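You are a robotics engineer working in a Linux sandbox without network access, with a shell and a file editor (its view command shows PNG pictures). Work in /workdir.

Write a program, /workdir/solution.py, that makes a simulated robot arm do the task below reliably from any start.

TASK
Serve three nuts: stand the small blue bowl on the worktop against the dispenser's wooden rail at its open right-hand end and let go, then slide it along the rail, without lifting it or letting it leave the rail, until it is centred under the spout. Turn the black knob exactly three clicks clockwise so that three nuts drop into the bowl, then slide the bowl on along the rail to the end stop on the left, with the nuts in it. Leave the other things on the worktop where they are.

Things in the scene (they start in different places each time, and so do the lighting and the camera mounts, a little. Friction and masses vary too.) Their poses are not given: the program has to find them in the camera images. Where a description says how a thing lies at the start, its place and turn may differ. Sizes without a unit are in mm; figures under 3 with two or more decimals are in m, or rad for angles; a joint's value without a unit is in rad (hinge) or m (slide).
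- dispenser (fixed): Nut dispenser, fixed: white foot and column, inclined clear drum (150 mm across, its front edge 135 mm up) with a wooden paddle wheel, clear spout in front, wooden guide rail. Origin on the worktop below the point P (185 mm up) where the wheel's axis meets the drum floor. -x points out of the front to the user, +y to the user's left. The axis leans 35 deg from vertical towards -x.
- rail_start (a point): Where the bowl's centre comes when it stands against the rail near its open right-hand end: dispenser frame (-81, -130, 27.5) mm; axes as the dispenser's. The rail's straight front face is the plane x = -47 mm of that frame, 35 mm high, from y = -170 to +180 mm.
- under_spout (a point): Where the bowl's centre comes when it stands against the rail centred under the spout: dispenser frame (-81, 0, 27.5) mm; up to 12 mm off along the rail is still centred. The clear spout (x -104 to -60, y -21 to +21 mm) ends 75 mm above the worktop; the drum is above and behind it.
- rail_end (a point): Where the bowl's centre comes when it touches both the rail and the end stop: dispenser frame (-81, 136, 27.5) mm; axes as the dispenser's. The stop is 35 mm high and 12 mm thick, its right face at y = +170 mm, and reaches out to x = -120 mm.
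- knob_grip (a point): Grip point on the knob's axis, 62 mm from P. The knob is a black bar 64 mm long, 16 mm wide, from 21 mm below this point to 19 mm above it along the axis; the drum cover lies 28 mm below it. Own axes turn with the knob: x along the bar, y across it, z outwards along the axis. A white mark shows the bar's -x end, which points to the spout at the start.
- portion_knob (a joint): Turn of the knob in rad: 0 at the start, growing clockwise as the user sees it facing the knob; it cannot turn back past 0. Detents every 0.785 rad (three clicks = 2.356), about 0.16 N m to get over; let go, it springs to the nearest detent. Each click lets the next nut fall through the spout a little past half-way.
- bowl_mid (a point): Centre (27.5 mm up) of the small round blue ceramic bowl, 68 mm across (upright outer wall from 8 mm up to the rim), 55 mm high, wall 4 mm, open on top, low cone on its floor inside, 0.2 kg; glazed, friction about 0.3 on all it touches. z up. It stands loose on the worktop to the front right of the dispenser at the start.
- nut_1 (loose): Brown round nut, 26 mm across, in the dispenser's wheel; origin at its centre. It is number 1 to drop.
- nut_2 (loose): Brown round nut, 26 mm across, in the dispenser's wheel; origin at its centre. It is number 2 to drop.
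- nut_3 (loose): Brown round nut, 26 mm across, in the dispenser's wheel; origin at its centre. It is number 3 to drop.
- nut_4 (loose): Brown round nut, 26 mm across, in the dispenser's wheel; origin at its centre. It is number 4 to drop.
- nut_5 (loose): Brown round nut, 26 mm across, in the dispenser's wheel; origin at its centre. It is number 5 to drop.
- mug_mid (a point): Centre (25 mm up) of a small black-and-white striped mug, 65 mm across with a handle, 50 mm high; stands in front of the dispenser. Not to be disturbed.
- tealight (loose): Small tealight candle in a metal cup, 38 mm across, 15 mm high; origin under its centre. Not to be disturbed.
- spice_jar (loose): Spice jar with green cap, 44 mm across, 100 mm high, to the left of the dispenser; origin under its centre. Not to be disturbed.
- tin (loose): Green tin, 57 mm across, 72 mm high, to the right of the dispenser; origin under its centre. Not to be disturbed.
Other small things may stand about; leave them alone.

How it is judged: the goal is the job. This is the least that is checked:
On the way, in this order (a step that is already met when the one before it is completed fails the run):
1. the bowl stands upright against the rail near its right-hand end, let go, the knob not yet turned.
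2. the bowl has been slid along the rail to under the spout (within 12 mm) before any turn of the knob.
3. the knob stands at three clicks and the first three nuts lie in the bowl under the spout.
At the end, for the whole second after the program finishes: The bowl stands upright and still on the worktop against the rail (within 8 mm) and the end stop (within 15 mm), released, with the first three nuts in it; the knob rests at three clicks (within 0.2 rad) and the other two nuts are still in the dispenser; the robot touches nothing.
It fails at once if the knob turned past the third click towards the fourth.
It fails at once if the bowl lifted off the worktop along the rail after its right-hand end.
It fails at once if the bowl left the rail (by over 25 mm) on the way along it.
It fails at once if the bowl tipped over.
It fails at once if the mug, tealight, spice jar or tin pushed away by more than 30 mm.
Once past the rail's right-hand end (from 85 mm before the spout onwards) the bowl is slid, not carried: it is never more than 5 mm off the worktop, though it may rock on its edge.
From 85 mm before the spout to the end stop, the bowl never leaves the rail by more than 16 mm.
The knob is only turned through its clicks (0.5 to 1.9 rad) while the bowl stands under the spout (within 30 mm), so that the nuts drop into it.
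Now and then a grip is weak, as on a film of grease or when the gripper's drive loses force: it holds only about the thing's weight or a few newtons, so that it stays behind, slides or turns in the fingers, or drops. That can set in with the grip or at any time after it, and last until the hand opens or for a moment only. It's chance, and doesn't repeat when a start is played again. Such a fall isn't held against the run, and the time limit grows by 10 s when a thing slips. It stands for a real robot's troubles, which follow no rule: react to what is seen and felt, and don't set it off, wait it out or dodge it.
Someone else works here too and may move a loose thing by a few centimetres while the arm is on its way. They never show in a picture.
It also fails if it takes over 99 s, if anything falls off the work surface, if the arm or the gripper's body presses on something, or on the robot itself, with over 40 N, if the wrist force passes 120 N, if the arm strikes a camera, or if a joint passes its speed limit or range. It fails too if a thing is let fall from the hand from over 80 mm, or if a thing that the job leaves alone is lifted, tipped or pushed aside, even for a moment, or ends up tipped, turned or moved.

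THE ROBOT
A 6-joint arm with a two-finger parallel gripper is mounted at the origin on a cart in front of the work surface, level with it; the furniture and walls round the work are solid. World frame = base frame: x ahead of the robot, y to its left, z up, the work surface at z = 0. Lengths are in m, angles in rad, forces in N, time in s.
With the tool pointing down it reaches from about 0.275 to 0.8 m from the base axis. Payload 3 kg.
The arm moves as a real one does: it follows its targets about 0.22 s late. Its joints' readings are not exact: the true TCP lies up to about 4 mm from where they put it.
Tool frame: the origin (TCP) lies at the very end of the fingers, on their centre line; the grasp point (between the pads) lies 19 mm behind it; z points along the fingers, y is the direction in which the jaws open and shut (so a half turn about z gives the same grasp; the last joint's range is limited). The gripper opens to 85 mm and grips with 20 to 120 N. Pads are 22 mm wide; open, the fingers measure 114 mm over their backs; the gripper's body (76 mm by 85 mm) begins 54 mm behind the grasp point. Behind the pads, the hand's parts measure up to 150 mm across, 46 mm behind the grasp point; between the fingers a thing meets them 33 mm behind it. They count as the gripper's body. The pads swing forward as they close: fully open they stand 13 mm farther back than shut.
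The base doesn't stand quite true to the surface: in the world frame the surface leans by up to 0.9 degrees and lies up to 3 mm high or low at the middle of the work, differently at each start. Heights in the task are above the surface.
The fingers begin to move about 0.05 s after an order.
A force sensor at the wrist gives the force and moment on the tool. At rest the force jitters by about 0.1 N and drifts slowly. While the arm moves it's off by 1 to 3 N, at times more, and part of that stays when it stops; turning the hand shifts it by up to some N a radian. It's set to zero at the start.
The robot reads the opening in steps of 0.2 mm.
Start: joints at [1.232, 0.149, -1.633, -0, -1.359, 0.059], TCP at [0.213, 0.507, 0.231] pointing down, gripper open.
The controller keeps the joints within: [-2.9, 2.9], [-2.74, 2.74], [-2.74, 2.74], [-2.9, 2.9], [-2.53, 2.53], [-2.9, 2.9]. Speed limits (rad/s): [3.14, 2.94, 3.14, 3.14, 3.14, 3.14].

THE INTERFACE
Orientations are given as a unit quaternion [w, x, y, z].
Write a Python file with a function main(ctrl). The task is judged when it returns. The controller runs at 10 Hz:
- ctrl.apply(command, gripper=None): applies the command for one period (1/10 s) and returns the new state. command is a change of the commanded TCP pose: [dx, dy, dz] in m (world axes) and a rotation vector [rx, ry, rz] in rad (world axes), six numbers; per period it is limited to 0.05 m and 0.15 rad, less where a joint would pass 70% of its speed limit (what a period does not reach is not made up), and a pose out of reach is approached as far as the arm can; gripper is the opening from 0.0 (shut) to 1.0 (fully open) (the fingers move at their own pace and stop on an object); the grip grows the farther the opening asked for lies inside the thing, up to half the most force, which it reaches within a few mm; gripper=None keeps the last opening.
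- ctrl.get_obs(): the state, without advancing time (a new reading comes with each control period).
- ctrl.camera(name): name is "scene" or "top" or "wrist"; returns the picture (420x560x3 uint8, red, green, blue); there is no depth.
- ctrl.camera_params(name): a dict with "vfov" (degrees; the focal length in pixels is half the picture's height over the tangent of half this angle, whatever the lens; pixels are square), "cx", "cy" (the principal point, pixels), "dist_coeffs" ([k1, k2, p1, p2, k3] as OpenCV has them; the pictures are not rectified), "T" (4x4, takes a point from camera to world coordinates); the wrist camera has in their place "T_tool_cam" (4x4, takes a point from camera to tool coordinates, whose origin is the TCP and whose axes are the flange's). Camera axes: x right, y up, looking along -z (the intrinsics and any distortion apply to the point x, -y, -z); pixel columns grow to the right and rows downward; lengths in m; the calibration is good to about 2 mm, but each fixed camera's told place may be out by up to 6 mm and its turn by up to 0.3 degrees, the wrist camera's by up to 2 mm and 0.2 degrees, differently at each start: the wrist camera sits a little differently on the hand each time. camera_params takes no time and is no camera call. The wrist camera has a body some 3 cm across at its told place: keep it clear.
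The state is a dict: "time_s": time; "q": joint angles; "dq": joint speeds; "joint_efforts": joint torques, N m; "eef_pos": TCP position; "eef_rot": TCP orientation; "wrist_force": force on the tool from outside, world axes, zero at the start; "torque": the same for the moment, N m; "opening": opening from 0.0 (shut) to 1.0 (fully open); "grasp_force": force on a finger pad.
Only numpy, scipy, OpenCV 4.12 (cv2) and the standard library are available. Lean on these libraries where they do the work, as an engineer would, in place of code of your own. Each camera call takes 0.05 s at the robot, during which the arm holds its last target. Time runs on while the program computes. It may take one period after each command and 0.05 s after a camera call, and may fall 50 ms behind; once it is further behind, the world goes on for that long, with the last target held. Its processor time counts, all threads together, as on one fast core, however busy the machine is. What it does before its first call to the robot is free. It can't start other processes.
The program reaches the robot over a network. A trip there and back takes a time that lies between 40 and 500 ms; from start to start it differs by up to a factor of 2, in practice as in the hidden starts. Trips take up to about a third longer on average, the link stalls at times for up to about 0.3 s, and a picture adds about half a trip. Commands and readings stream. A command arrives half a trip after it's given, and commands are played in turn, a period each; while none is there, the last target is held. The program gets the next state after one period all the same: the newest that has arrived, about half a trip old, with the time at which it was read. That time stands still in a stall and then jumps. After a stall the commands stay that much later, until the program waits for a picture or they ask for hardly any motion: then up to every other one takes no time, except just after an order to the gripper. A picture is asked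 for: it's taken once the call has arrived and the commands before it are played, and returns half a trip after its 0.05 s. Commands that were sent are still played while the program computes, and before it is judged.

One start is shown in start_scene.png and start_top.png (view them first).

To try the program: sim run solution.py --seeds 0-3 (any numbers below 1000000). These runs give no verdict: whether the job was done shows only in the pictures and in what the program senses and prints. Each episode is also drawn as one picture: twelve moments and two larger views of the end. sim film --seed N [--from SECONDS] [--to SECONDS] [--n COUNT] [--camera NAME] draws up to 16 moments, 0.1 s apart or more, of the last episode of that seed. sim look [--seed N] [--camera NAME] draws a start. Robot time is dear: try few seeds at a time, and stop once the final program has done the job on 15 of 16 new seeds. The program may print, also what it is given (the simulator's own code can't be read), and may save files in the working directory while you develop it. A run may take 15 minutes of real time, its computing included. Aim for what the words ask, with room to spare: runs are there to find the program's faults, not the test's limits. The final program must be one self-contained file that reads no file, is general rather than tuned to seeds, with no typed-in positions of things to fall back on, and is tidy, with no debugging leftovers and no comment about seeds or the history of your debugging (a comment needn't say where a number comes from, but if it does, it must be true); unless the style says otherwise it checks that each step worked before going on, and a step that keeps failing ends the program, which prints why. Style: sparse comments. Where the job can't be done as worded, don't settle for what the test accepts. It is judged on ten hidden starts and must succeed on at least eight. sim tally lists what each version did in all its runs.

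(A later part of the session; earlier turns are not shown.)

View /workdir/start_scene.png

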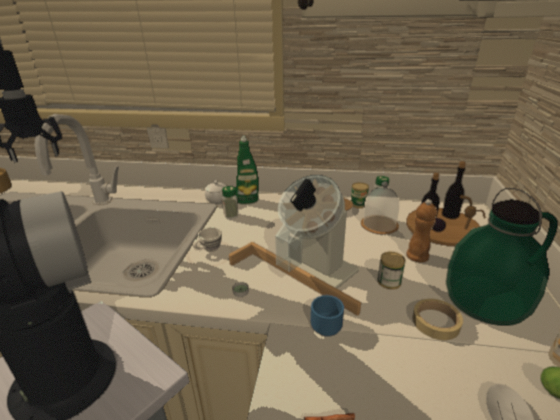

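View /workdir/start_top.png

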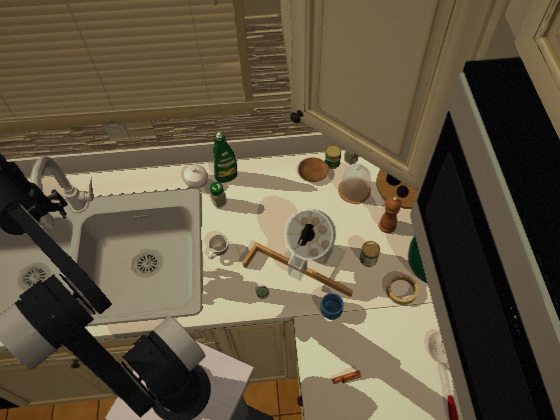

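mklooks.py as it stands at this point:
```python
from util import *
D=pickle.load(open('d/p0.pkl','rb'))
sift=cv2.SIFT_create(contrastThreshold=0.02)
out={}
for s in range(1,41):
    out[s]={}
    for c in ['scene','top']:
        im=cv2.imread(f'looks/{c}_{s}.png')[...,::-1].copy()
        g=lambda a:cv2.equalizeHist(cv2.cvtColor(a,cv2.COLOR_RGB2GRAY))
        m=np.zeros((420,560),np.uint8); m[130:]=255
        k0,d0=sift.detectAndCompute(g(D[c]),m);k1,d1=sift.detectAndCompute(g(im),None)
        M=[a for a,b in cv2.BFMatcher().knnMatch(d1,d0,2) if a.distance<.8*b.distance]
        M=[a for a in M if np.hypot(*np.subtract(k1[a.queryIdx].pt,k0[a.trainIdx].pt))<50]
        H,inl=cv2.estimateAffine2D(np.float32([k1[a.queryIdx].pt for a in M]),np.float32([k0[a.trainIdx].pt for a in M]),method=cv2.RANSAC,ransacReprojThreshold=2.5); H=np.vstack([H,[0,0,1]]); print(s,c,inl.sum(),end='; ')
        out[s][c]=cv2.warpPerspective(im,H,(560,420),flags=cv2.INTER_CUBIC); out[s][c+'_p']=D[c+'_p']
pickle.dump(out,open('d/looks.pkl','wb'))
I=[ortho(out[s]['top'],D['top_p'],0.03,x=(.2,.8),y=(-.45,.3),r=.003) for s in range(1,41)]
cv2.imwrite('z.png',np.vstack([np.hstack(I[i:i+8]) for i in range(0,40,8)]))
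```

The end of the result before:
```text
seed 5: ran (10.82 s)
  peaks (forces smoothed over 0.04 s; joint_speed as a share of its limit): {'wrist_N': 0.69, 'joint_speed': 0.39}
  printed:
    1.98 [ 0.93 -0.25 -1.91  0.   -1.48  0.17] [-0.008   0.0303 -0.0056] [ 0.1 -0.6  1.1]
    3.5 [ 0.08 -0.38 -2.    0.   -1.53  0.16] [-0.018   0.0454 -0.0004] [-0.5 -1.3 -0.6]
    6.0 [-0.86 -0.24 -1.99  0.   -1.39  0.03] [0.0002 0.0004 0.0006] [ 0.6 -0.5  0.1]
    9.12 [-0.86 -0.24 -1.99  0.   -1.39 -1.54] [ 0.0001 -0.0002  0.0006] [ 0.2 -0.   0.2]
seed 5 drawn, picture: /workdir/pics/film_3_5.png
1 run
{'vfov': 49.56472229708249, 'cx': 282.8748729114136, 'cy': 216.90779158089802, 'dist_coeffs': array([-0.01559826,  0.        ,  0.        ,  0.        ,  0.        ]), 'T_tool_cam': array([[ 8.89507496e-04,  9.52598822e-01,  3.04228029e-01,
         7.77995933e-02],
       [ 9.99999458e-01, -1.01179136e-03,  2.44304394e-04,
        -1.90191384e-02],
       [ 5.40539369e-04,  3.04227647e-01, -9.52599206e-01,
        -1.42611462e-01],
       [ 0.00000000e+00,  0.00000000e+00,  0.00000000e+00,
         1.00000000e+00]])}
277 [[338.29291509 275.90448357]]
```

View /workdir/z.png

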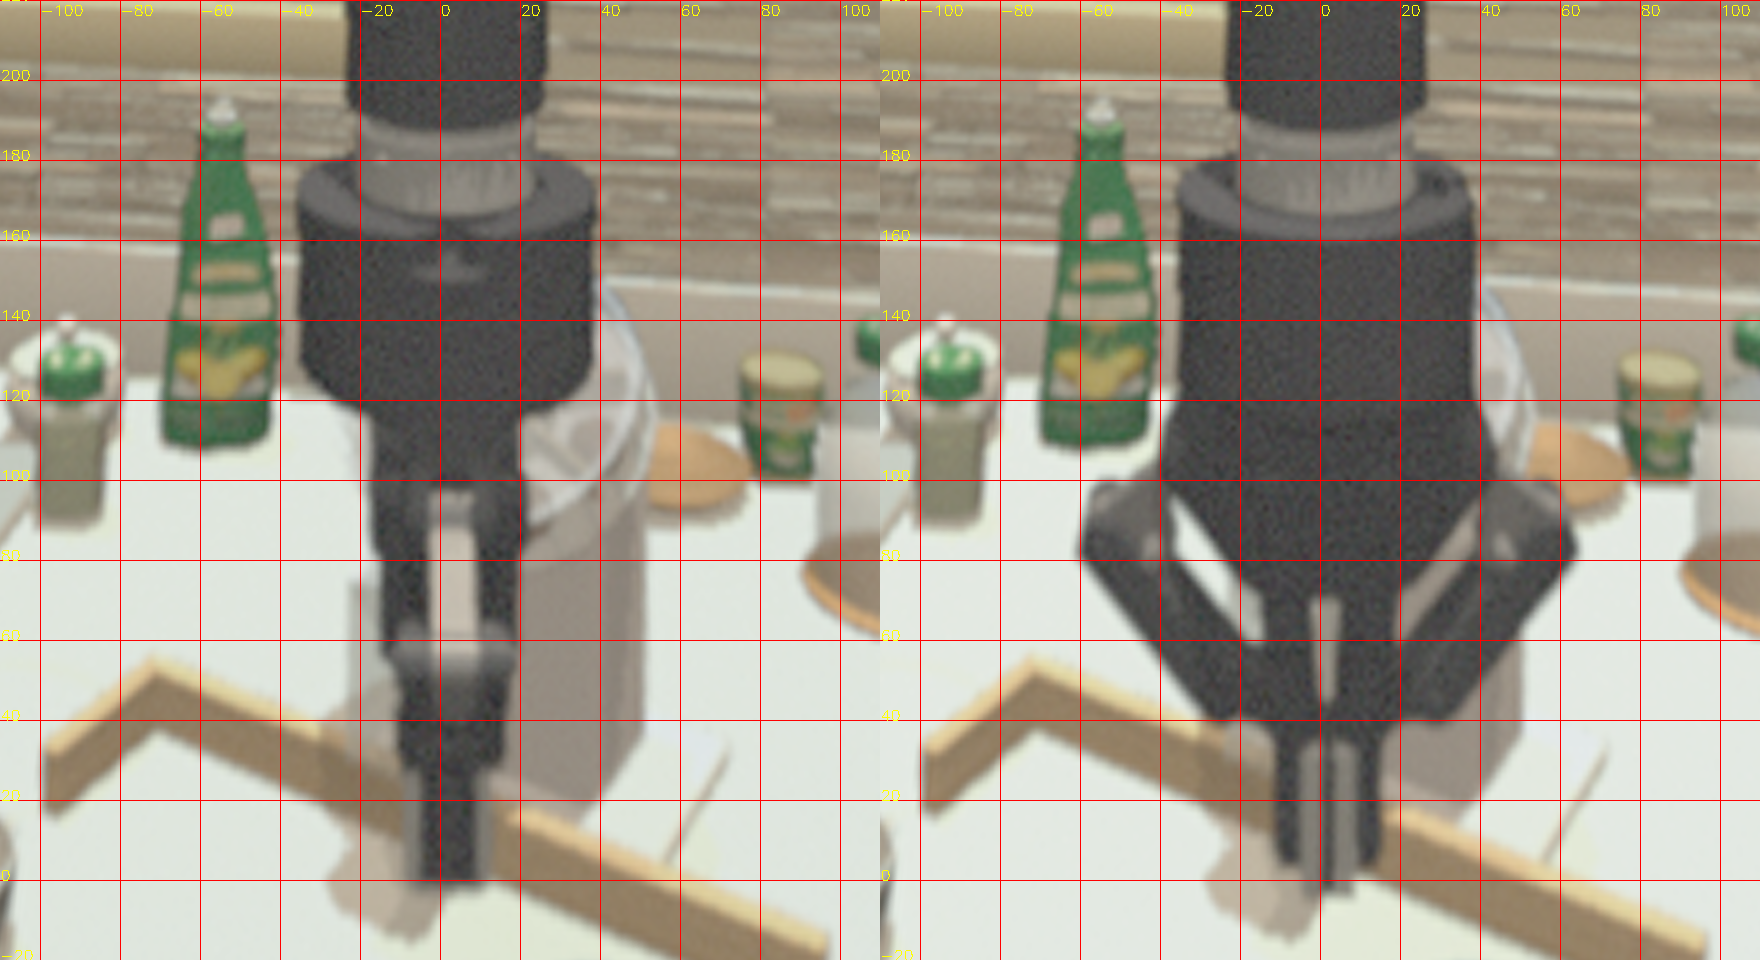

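```bash
cd /workdir; cat > vis.py <<'E'
import cv2
import numpy as np
from scipy.optimize import least_squares
from scipy.spatial.transform import Rotation as Rot

cv2.setNumThreads(1)
MM = 1e-3


def pose(xyz=(0, 0, 0), axes='z', angles=0.0):
    T = np.eye(4)
    T[:3, :3] = Rot.from_euler(axes, angles).as_matrix()
    T[:3, 3] = xyz
    return T


def carry(T, points):
    return np.asarray(points) @ T[:3, :3].T + T[:3, 3]


def box(xs, ys, zs):
    return np.array([(x, y, z) for x in xs for y in ys for z in zs]) * MM


def rings(*sections):
    a = np.linspace(0, 2 * np.pi, 48, endpoint=False)
    return np.vstack([np.c_[r * np.cos(a), r * np.sin(a), np.full(len(a), z)] for r, z in sections]) * MM


AXIS_LEAN = np.radians(35)
WHEEL = pose((0, 0, 0.185), 'y', -AXIS_LEAN)
KNOB = WHEEL @ pose((0, 0, 0.062))
RAIL = [box((-47, -35), (-170, 180), (0, 35)), box((-120, -35), (170, 182), (0, 35))]
BAR = box((-32, 32), (-8, 8), (-21, 19))
HUB = rings((20, -28), (20, -21))
BOWL = rings((27, 0), (34, 8), (34, 55))
DRUM = carry(WHEEL, rings((80, -6), (80, 37)))
SPOUT = box((-106, -58), (-23, 23), (75, 160))
FINGER = box((-14, 14), (-1, 17), (-60, 1))


class View:
    """One picture with its camera model and colour cues that are little affected by shadows."""

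    def __init__(self, image, params, T):
        self.image, self.T = image, T
        f = image.shape[0] / 2 / np.tan(np.radians(params['vfov']) / 2)
        self.K = np.array([[f, 0, params['cx']], [0, f, params['cy']], [0, 0, 1]])
        self.dist = np.asarray(params['dist_coeffs'], float)
        self.to_cam = np.diag([1., -1, -1, 1]) @ np.linalg.inv(T)
        self.hidden = np.zeros(image.shape[:2], np.uint8)
        rgb = cv2.GaussianBlur(image.astype(np.float32), (0, 0), 0.8)
        pixels = rgb[::6, ::6].reshape(-1, 3)
        light = pixels.sum(1)
        white = np.median(pixels[light >= np.percentile(light, 80)], axis=0)
        r, g, b = cv2.split(rgb / white)
        warmth = np.log((r + 0.04) / (b + 0.04))
        self.cue = {'wood': warmth, 'blue': -warmth, 'dark': -np.log((r + g + b) / 3 + 0.1)}

    def project(self, points):
        c = carry(self.to_cam, np.reshape(points, (-1, 3)))
        c[:, 2] = np.maximum(c[:, 2], 0.35 * np.hypot(c[:, 0], c[:, 1]))
        return cv2.projectPoints(c, np.zeros(3), np.zeros(3), self.K, self.dist)[0][:, 0]

    def sample(self, layer, uv):
        uv = uv.astype(np.float32)
        return cv2.remap(layer, uv[..., 0], uv[..., 1], cv2.INTER_LINEAR, borderMode=cv2.BORDER_REPLICATE)

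    def flatten(self, layer, T, xs, ys):
        """The layer resampled on the grid xs by ys of the xy plane of frame T."""
        X, Y = np.meshgrid(xs, ys, indexing='ij')
        corners = np.float32([[0, 0], [0, len(xs) - 1], [len(ys) - 1, len(xs) - 1], [len(ys) - 1, 0]])
        points = [(xs[int(i)], ys[int(j)], 0) for j, i in corners]
        c = carry(self.to_cam @ T, points) @ self.K.T
        H = cv2.getPerspectiveTransform(corners, np.float32(c[:, :2] / c[:, 2:]))
        return cv2.warpPerspective(layer, H, (len(ys), len(xs)), flags=cv2.INTER_LINEAR | cv2.WARP_INVERSE_MAP)

    def paint(self, mask, points):
        return cv2.fillConvexPoly(mask, cv2.convexHull(np.int32(np.round(self.project(points)))), 1)

    def outline(self, T, parts, cue, reach, blockers=()):
        """Match the outline of convex parts to edges of the cue: (model points, normals, pixels), share found."""
        h, w = self.hidden.shape
        steps = np.arange(-reach - 2, reach + 3)
        found, tried = [], 0
        for part in parts:
            hidden = self.hidden.copy()
            for other in [carry(T, p) for p in parts if p is not part] + list(blockers):
                self.paint(hidden, other)
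            hidden = cv2.dilate(hidden, np.ones((9, 9), np.uint8))
            uv = self.project(carry(T, part))
            hull = cv2.convexHull(np.float32(uv), returnPoints=False)[:, 0]
            points, normals = [], []
            for i, j in zip(hull, np.roll(hull, -1)):
                d = uv[j] - uv[i]
                n = int(np.clip(np.hypot(*d) / 5, 1, 80))
                points += [part[i] + (part[j] - part[i]) * (k + 0.5) / n for k in range(n)]
                normals += [np.array([d[1], -d[0]]) / np.hypot(*d)] * n
            points, normals = np.array(points), np.array(normals)
            uv = self.project(carry(T, points))
            ok = (uv > 4).all(1) & (uv < (w - 5, h - 5)).all(1)
            ok[ok] = hidden[uv[ok, 1].astype(int), uv[ok, 0].astype(int)] == 0
            if not ok.any():
                continue
            points, normals, uv = points[ok], normals[ok], uv[ok]
            profile = self.sample(self.cue[cue], uv[:, None] + steps[:, None] * normals[:, None])
            drop = profile[:, :-2] - profile[:, 2:]
            k = 1 + drop[:, 1:-1].argmax(1)
            a, b, c = (drop[np.arange(len(k)), k + i] for i in (-1, 0, 1))
            shift = steps[k + 1] + np.clip((a - c) / np.minimum(2 * (a - 2 * b + c), -1e-6), -0.5, 0.5)
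            ok = b > 0.1
            tried += len(ok)
            found.append(np.c_[points, normals, uv + shift[:, None] * normals][ok])
        return np.vstack(found + [np.zeros((0, 7))]), tried


def fit(T0, spread, targets, reaches, blockers=()):
    """Refine pose T0 on (view, parts, cue) targets; spread is the prior on [shift, turn] in its own axes.

    Returns the pose and the share of the visible outline that agrees with it.
    """
    spread = np.asarray(spread, float)
    free = spread > 0

    def moved(x):
        d = np.zeros(6)
        d[free] = x * spread[free]
        return T0 @ pose(d[:3], 'xyz', d[3:])

    def misfit(x):
        T = moved(x)
        return np.concatenate([((view.project(carry(T, m[:, :3])) - m[:, 5:]) * m[:, 3:5]).sum(1)
                               for view, m in matches if len(m)])

    x = np.zeros(free.sum())
    for reach in reaches:
        results = [view.outline(moved(x), parts, cue, reach, blockers if cue == 'wood' else ())
                   for view, parts, cue in targets]
        matches = [(t[0], m) for t, (m, _) in zip(targets, results)]
        if sum(len(m) for _, m in matches) < 12:
            return T0, 0.0
        x = least_squares(lambda x: np.r_[misfit(x), 2 * x], x, loss='cauchy', f_scale=max(1, reach / 5),
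                          max_nfev=8, ftol=1e-3).x
    return moved(x), np.sum(np.abs(misfit(x)) < 2.5) / sum(n for _, n in results)


def spot_dispenser(view):
    """Rough dispenser pose from the L shape of the wooden rail, and the strength of the match."""
    cell = 0.004
    xs, ys = np.arange(0.15, 1.0, cell), np.arange(-0.65, 0.55, cell)
    wood = np.clip(view.flatten(view.cue['wood'], pose((0, 0, 0.025)), xs, ys), 0, 0.7)
    best = (0, None)
    for yaw in np.radians(np.arange(-36, 37, 3)):
        shape = np.zeros((111, 111), np.uint8)
        for part in RAIL:
            cells = carry(pose(angles=yaw), part)[:, 1::-1] / cell + 55
            cv2.fillConvexPoly(shape, cv2.convexHull(np.int32(np.round(cells))), 1)
        border = cv2.dilate(shape, np.ones((9, 9), np.uint8)) - cv2.dilate(shape, np.ones((3, 3), np.uint8))
        score = cv2.matchTemplate(wood, np.float32(shape / shape.sum() - border / border.sum()), cv2.TM_CCORR)
        _, top, _, (j, i) = cv2.minMaxLoc(score)
        if top > best[0]:
            best = (top, pose((xs[i + 55], ys[j + 55], 0), 'z', yaw))
    return best[1], best[0]


def spot_bowl(view, frame):
    """Rough bowl position in the dispenser's frame: the bluest bowl-sized patch, and how blue it is."""
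    cell = 0.003
    xs, ys = np.arange(-0.45, 0.08, cell), np.arange(-0.45, 0.22, cell)
    blue = np.clip(view.flatten(view.cue['blue'], frame @ pose((0, 0, 0.035)), xs, ys), 0, 0.7)
    disc = cv2.getStructuringElement(cv2.MORPH_ELLIPSE, (25, 25)).astype(np.float32)
    _, top, _, (j, i) = cv2.minMaxLoc(cv2.filter2D(blue, -1, disc / disc.sum()))
    return np.array([xs[i], ys[j], 0]), top
E
cat > t1.py <<'E'
from vis import *
import pickle,time
LK=pickle.load(open('d/looks.pkl','rb'))
I=[]
for s,D in LK.items():
    t=time.process_time()
    v=View(D['top'],D['top_p'],D['top_p']['T']); T,sc=spot_dispenser(v); b,bs=spot_bowl(v,T)
    T2,q=fit(T,[.01,.01,0,0,0,.05],[(v,RAIL,'wood')],(3,2),[carry(T,DRUM),carry(T,SPOUT)])
    print(s,T[:2,3].round(3),round(np.degrees(np.arctan2(T[1,0],T[0,0]))),round(sc,2),(T2-T)[:2,3].round(3),round(q,2),(b*1e3).round(),round(bs,2),round(time.process_time()-t,2))
    im=v.flatten(v.image,T2@pose((0,0,.03)),np.arange(.05,-.35,-.002),np.arange(.22,-.36,-.002))[...,::-1].copy()
    cv2.line(im,(0,82),(300,82),(0,0,255)); cv2.line(im,(25,48),(195,48),(0,255,0)); cv2.circle(im,(int((.22-b[1])/.002),int((.05-b[0])/.002)),17,(0,255,255)); cv2.putText(im,str(s),(0,190),0,.6,(0,0,255))
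    I.append(im)
I+=[I[0]*0]*2
cv2.imwrite('z.png',np.vstack([np.hstack(I[i:i+7]) for i in range(0,42,7)]))
E
python3 t1.py
```

View /workdir/z.png

```text
1 [ 0.618 -0.174] 6 0.51 [0.006 0.003] 1.0 [-270.  -78.    0.] 0.64 0.06
2 [ 0.662 -0.094] -9 0.52 [0.005 0.003] 1.0 [-186. -267.    0.] 0.6 0.06
3 [0.646 0.006] 0 0.4 [ 0.005 -0.   ] 1.0 [-138. -195.    0.] 0.64 0.05
4 [ 0.614 -0.094] -3 0.48 [0.004 0.002] 1.0 [-168. -114.    0.] 0.44 0.05
5 [ 0.554 -0.13 ] 9 0.5 [0.003 0.001] 1.0 [-153. -117.    0.] 0.46 0.04
6 [ 0.606 -0.07 ] -3 0.38 [0.    0.004] 1.0 [-111.  -96.    0.] 0.25 0.04
7 [ 0.642 -0.034] -6 0.49 [0.007 0.004] 1.0 [-159. -234.    0.] 0.52 0.05
8 [ 0.586 -0.046] 6 0.47 [ 0.008 -0.   ] 1.0 [-147. -225.    0.] 0.49 0.05
9 [ 0.654 -0.026] 6 0.45 [0.004 0.004] 1.0 [-219. -219.    0.] 0.48 0.05
10 [ 0.618 -0.018] 0 0.37 [ 0.002 -0.002] 1.0 [-162. -138.    0.] 0.42 0.05
11 [ 0.67  -0.054] -9 0.48 [0.003 0.002] 1.0 [-141. -138.    0.] 0.64 0.05
12 [ 0.614 -0.038] -6 0.51 [0.007 0.   ] 1.0 [-135. -129.    0.] 0.51 0.04
13 [ 0.594 -0.026] -6 0.36 [ 0.002 -0.   ] 1.0 [ -96. -276.    0.] 0.43 0.04
14 [ 0.578 -0.178] 6 0.52 [0.004 0.002] 1.0 [-156. -138.    0.] 0.65 0.04
15 [ 0.63  -0.058] -9 0.37 [-0.001  0.003] 1.0 [-150. -207.    0.] 0.24 0.04
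16 [ 0.63  -0.006] -3 0.46 [0.006 0.003] 1.0 [-216. -159.    0.] 0.43 0.04
17 [ 0.61  -0.078] -3 0.38 [0.001 0.001] 1.0 [-240. -219.    0.] 0.38 0.05
18 [ 0.582 -0.086] -9 0.45 [0.005 0.004] 1.0 [ -96. -201.    0.] 0.64 0.05
19 [ 0.678 -0.046] -9 0.46 [0.005 0.004] 1.0 [  78. -450.    0.] 0.6 0.05
20 [ 0.606 -0.114] 0 0.42 [0.002 0.002] 1.0 [-231. -126.    0.] 0.4 0.04
21 [0.686 0.022] 0 0.35 [-0.003  0.001] 0.94 [-255. -150.    0.] 0.34 0.04
22 [ 0.646 -0.066] 3 0.48 [0.004 0.002] 1.0 [-117. -183.    0.] 0.46 0.04
23 [ 0.658 -0.086] -6 0.45 [0.007 0.001] 1.0 [-141. -201.    0.] 0.65 0.04
24 [ 0.53  -0.074] 0 0.4 [0.002 0.001] 1.0 [ -99. -225.    0.] 0.38 0.04
25 [ 0.626 -0.194] -3 0.34 [0.002 0.001] 1.0 [-123. -147.    0.] 0.27 0.05
26 [ 0.63  -0.146] 3 0.49 [0.002 0.003] 1.0 [-219. -129.    0.] 0.4 0.04
27 [ 0.578 -0.038] -3 0.47 [0.006 0.002] 1.0 [-105. -138.    0.] 0.57 0.05
28 [ 0.59  -0.066] -9 0.48 [0.006 0.002] 1.0 [-138. -150.    0.] 0.59 0.05
29 [ 0.662 -0.106] -3 0.52 [0.005 0.   ] 1.0 [-144. -108.    0.] 0.64 0.04
30 [ 0.602 -0.146] 3 0.42 [0.001 0.001] 1.0 [-240. -237.    0.] 0.65 0.04
31 [ 0.59 -0.07] 0 0.45 [0.003 0.003] 1.0 [  78. -450.    0.] 0.54 0.04
32 [ 0.55  -0.054] -3 0.5 [0.005 0.003] 1.0 [ -36. -264.    0.] 0.49 0.05
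33 [ 0.638 -0.062] -6 0.45 [ 0.003 -0.   ] 1.0 [-129. -195.    0.] 0.54 0.05
34 [ 0.562 -0.066] 3 0.32 [0.001 0.002] 0.94 [ -51. -291.    0.] 0.21 0.04
35 [ 0.642 -0.114] 0 0.35 [ 0.002 -0.001] 0.97 [-129. -171.    0.] 0.32 0.04
36 [ 0.662 -0.046] -3 0.41 [0.003 0.003] 1.0 [-126. -171.    0.] 0.25 0.05
37 [ 0.674 -0.054] 3 0.48 [0.002 0.002] 1.0 [ -18. -450.    0.] 0.53 0.05
38 [ 0.662 -0.058] 3 0.4 [ 0.    -0.002] 0.97 [-333. -249.    0.] 0.33 0.05
39 [ 0.578 -0.03 ] -3 0.53 [0.005 0.002] 1.0 [-162. -318.    0.] 0.47 0.05
40 [ 0.654 -0.022] -9 0.39 [0.004 0.001] 1.0 [-240. -384.    0.] 0.38 0.04
```

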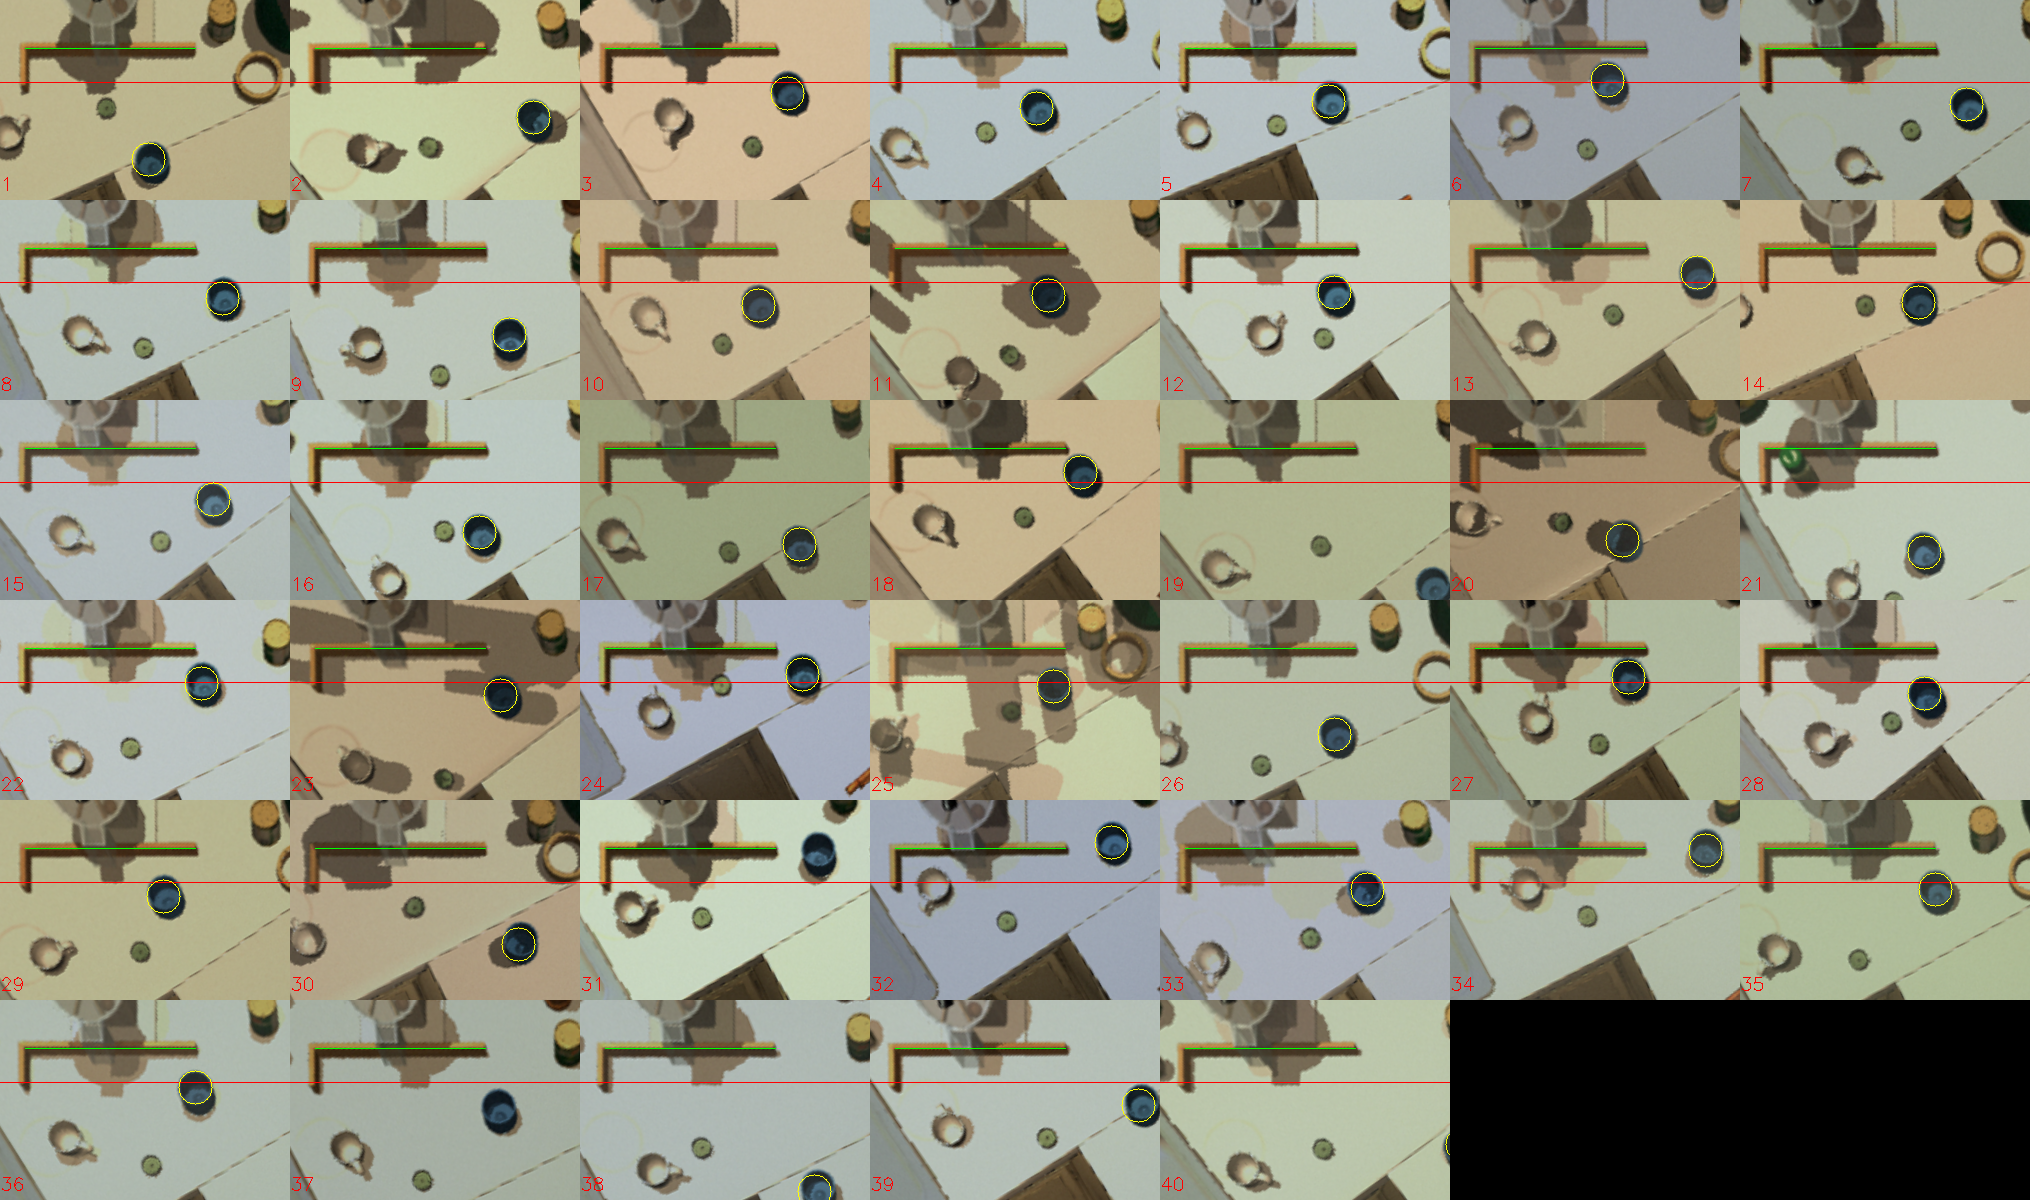

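```bash
cd /workdir; cat > t2.py <<'E'
from vis import *
import pickle,time
L,S=pickle.load(open('d/k0.pkl','rb'))
def mk(s):
    n,im,p,o=s
    if n!='wrist': return View(im,p,p['T'])
    H=np.eye(4);H[:3,:3]=Rot.from_quat(np.roll(o['eef_rot'],-1)).as_matrix();H[:3,3]=o['eef_pos']
    v=View(im,p,H@p['T_tool_cam']); v.hidden[300:]=1
    return v
v=mk(S[1]);T,_=spot_dispenser(v)
W=[mk(s) for s in S if s[0]=='wrist']
def show(T,q): print((T[:3,3]*1e3).round(1),Rot.from_matrix(T[:3,:3]).as_euler('xyz',degrees=True).round(2),round(q,2))
show(T,0)
bl=[carry(T,DRUM),carry(T,SPOUT)]
K=[carry(KNOB,BAR),carry(KNOB,HUB)]
t=time.process_time()
T1,q=fit(T,[.02,.02,.003,.01,.01,.05],[(w,RAIL,'wood') for w in W[:2]],(25,10,4),bl);show(T1,q);print(time.process_time()-t)
T2,q=fit(T1,[.02,.02,.003,.01,.01,.05],[(w,RAIL,'wood') for w in W],(10,4),bl);show(T2,q)
T3,q=fit(T2,[.02,.02,.003,.01,.01,.05],[(w,RAIL,'wood') for w in W]+[(w,K,'dark') for w in W[:2]],(10,4),bl);show(T3,q)
b,_=spot_bowl(v,T3)
for w in W[:4]:
    B,q=fit(T3@pose(b),[.03,.03,0,0,0,0],[(w,[BOWL],'blue')],(25,8,4)); show(B,q)
I=[]
for w in W[:2]+W[3:]:
    g=cv2.resize((255*(w.image/255.)**.6).astype('u1')[...,::-1],None,fx=1.7,fy=1.7,interpolation=cv2.INTER_CUBIC)
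    for P in [carry(T3,p) for p in RAIL+K+[SPOUT,DRUM]]+[carry(B,BOWL)]:
        cv2.polylines(g,[cv2.convexHull(np.int32(((w.project(P)+.5)*1.7-.5)*16))],True,(0,255,0),1,cv2.LINE_AA,4)
    I.append(g)
cv2.imwrite('z.png',np.vstack([np.hstack(I[:2]),np.hstack(I[2:])]))
E
python3 t2.py
```

View /workdir/z.png

```text
[ 530. -122.    0.] [ 0.  0. -9.] 0
[ 526.3 -114.     2.6] [ 0.32 -5.15 -7.96] 0.93
0.032163573000000056
[ 525.5 -114.5    3. ] [ 1.76 -3.98 -7.8 ] 0.91
[ 525.5 -114.6    3.3] [ 1.8  -3.99 -7.81] 0.73
[ 373.2 -235.2  -10.5] [ 1.8  -3.99 -7.81] 1.0
[ 374.3 -236.   -10.4] [ 1.8  -3.99 -7.81] 1.0
[ 372.6 -233.   -10.5] [ 1.8  -3.99 -7.81] 0.87
[ 369.3 -232.3  -10.7] [ 1.8  -3.99 -7.81] 0.88
```

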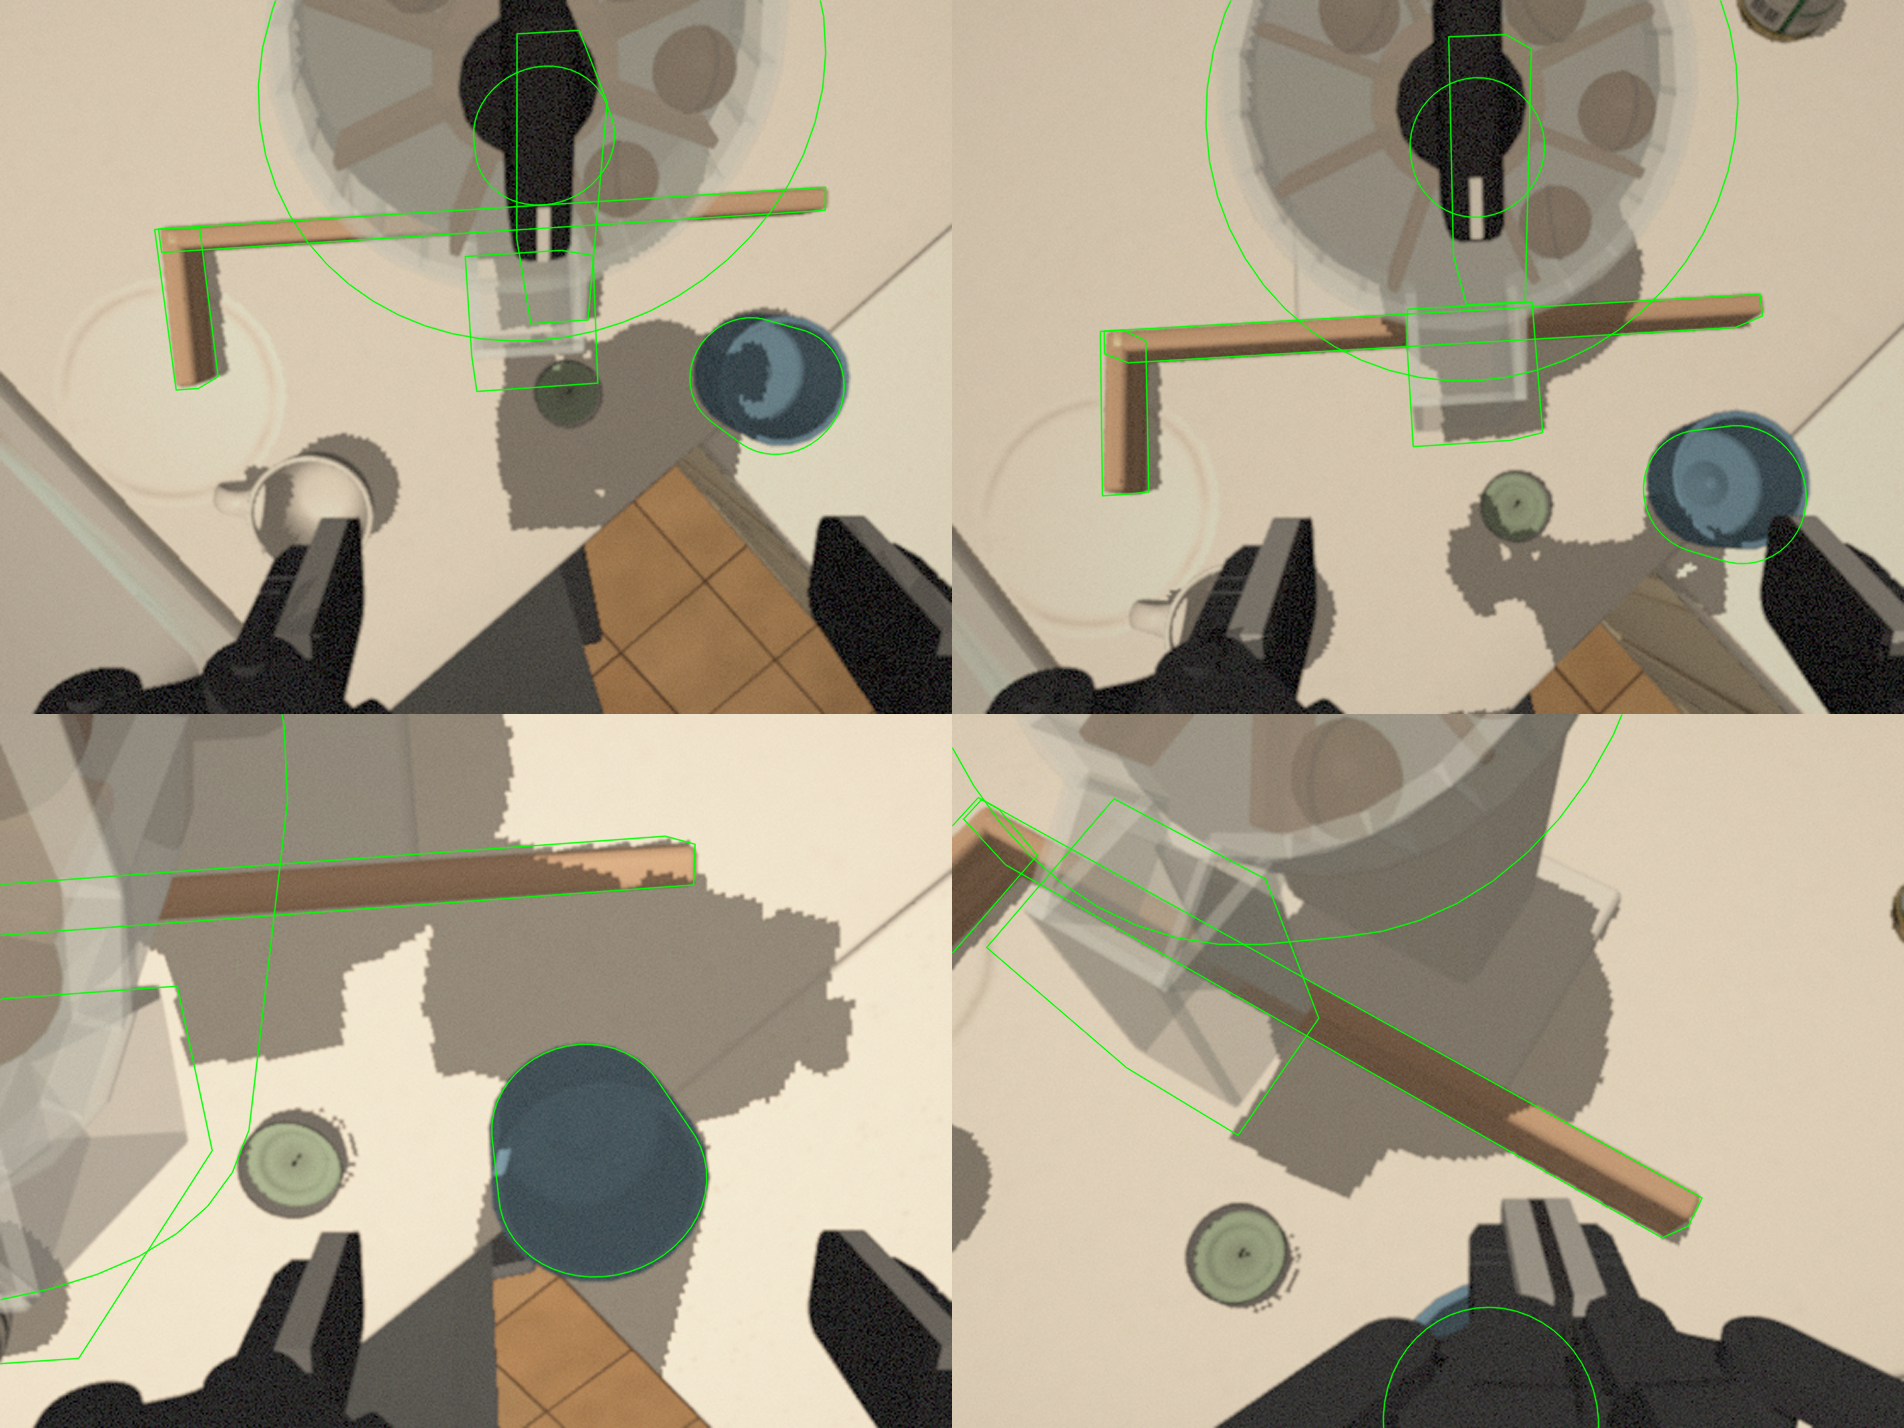

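```bash
cd /workdir; python3 - <<'E'
s=open('vis.py').read()
s=s.replace('''def box(xs, ys, zs):
    return np.array([(x, y, z) for x in xs for y in ys for z in zs]) * MM
''','''def box(xs, ys, zs, radius=0.0):
    """Points whose hull is a box with rounded edges (sizes in mm)."""
    signs = np.array([(x, y, z) for x in (-1, 1) for y in (-1, 1) for z in (-1, 1)])
    limits = np.array([xs, ys, zs], float)
    corners = limits.mean(1) + signs * (np.diff(limits)[:, 0] / 2 - radius)
    fan = np.array([(x, y, z) for x in (0, 1) for y in (0, 1) for z in (0, 1)][1:], float)
    fan *= radius / np.linalg.norm(fan, axis=1, keepdims=True)
    return np.unique((corners[:, None] + signs[:, None] * fan).reshape(-1, 3), axis=0) * MM
''')
s=s.replace('''        x = least_squares(lambda x: np.r_[misfit(x), 2 * x], x, loss='cauchy', f_scale=max(1, reach / 5),
                          max_nfev=8, ftol=1e-3).x
''','''        scale = max(1.0, reach / 5)

        def residuals(x):
            e = misfit(x)
            return np.r_[np.sign(e) * scale * np.sqrt(np.log1p((e / scale) ** 2)), 5 * x]

        x = least_squares(residuals, x, max_nfev=8, ftol=1e-3).x
''')
s=s.replace('''                n = int(np.clip(np.hypot(*d) / 5, 1, 80))
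''','''                if np.hypot(*d) < 2.5:
                    continue
                n = int(np.clip(np.hypot(*d) / 5, 1, 80))
''')
s=s.replace('''            points, normals = np.array(points)''','''            if not points:
                continue
            points, normals = np.array(points)''')
open('vis.py','w').write(s)
s=open('t2.py').read()
i=s.index("K=[carry");j=s.index("b,_=spot")
s=s[:i]+'''
def cost(T,tg):
    e=[]
    for w,p,c in tg:
        m,n=w.outline(T,p,c,4,bl if c=='wood' else ()); e.append(((w.project(carry(T,m[:,:3]))-m[:,5:])*m[:,3:5]).sum(1))
    e=np.concatenate(e); return np.median(np.abs(e)).round(2),np.median(e).round(2),len(e)
sp=[.02,.02,.003,.007,.007,.05]
for th,rad,hub in [(12,0,20),(12,2,20),(12,3,20),(12,4,20),(13,3,20),(11,3,20),(12,3,18),(12,3,17),(12,3,19)]:
    RAIL=[box((-47,-47+th),(-170,180),(0,35),rad),box((-120,-47+th),(170,182),(0,35),rad)]
    K=[carry(KNOB,box((-32,32),(-8,8),(-21,19),rad)),carry(KNOB,rings((hub,-28),(hub,-21)))]
    T1,q=fit(T,[.02,.02,.003,0,0,.05],[(w,RAIL,'wood') for w in W[:2]],(25,10,4),bl)
    a=[(w,RAIL,'wood') for w in W];b=[(w,K,'dark') for w in W[:2]]
    T3,q=fit(T1,sp,a+b,(14,8,4,4),bl);print(th,rad,hub,cost(T3,a),cost(T3,b),end=' ');show(T3,q)
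show(T1,0)
'''+s[j:]
open('t2.py','w').write(s)
E
python3 t2.py
```

View /workdir/z.png

```text
[ 530. -122.    0.] [ 0.  0. -9.] 0
12 0 20 (np.float64(1.25), np.float64(1.23), 435) (np.float64(1.21), np.float64(1.2), 109) [ 524.2 -116.2   -1.7] [ 0.36  0.17 -8.3 ] 0.77
12 2 20 (np.float64(0.89), np.float64(0.89), 443) (np.float64(1.24), np.float64(1.24), 118) [ 5.241e+02 -1.158e+02 -1.000e-01] [ 0.45  0.17 -8.16] 0.94
12 3 20 (np.float64(0.7), np.float64(0.69), 447) (np.float64(1.23), np.float64(1.23), 112) [ 524.  -115.7    0.7] [ 0.46  0.18 -8.07] 0.98
12 4 20 (np.float64(0.54), np.float64(0.52), 455) (np.float64(1.05), np.float64(1.05), 108) [ 523.8 -115.7    1.4] [ 0.45  0.19 -8.  ] 0.99
13 3 20 (np.float64(1.02), np.float64(1.02), 446) (np.float64(1.09), np.float64(1.09), 111) [ 5.241e+02 -1.156e+02 -2.000e-01] [ 0.53  0.22 -8.24] 0.9
11 3 20 (np.float64(0.36), np.float64(0.23), 450) (np.float64(1.32), np.float64(1.31), 111) [ 524.2 -115.8    1.5] [ 0.4   0.19 -7.97] 0.99
12 3 18 (np.float64(0.74), np.float64(0.74), 447) (np.float64(1.9), np.float64(-0.22), 114) [ 523.9 -115.5    1.1] [ 0.43  0.1  -8.03] 0.94
12 3 17 (np.float64(0.72), np.float64(0.72), 447) (np.float64(2.12), np.float64(-0.09), 114) [ 523.9 -115.6    1. ] [ 0.44  0.12 -8.04] 0.91
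12 3 19 (np.float64(0.71), np.float64(0.71), 447) (np.float64(0.67), np.float64(0.02), 116) [ 523.9 -115.7    1. ] [ 0.44  0.25 -8.07] 0.99
[ 5.245e+02 -1.146e+02 -3.000e-01] [ 0.    0.   -8.01] 0
[ 372.9 -230.9    0.6] [ 0.44  0.25 -8.07] 0.94
[ 370.9 -231.5    0.6] [ 0.44  0.25 -8.07] 0.97
[ 371.1 -232.2    0.6] [ 0.44  0.25 -8.07] 0.93
[ 370.8 -231.9    0.6] [ 0.44  0.25 -8.07] 0.9
```

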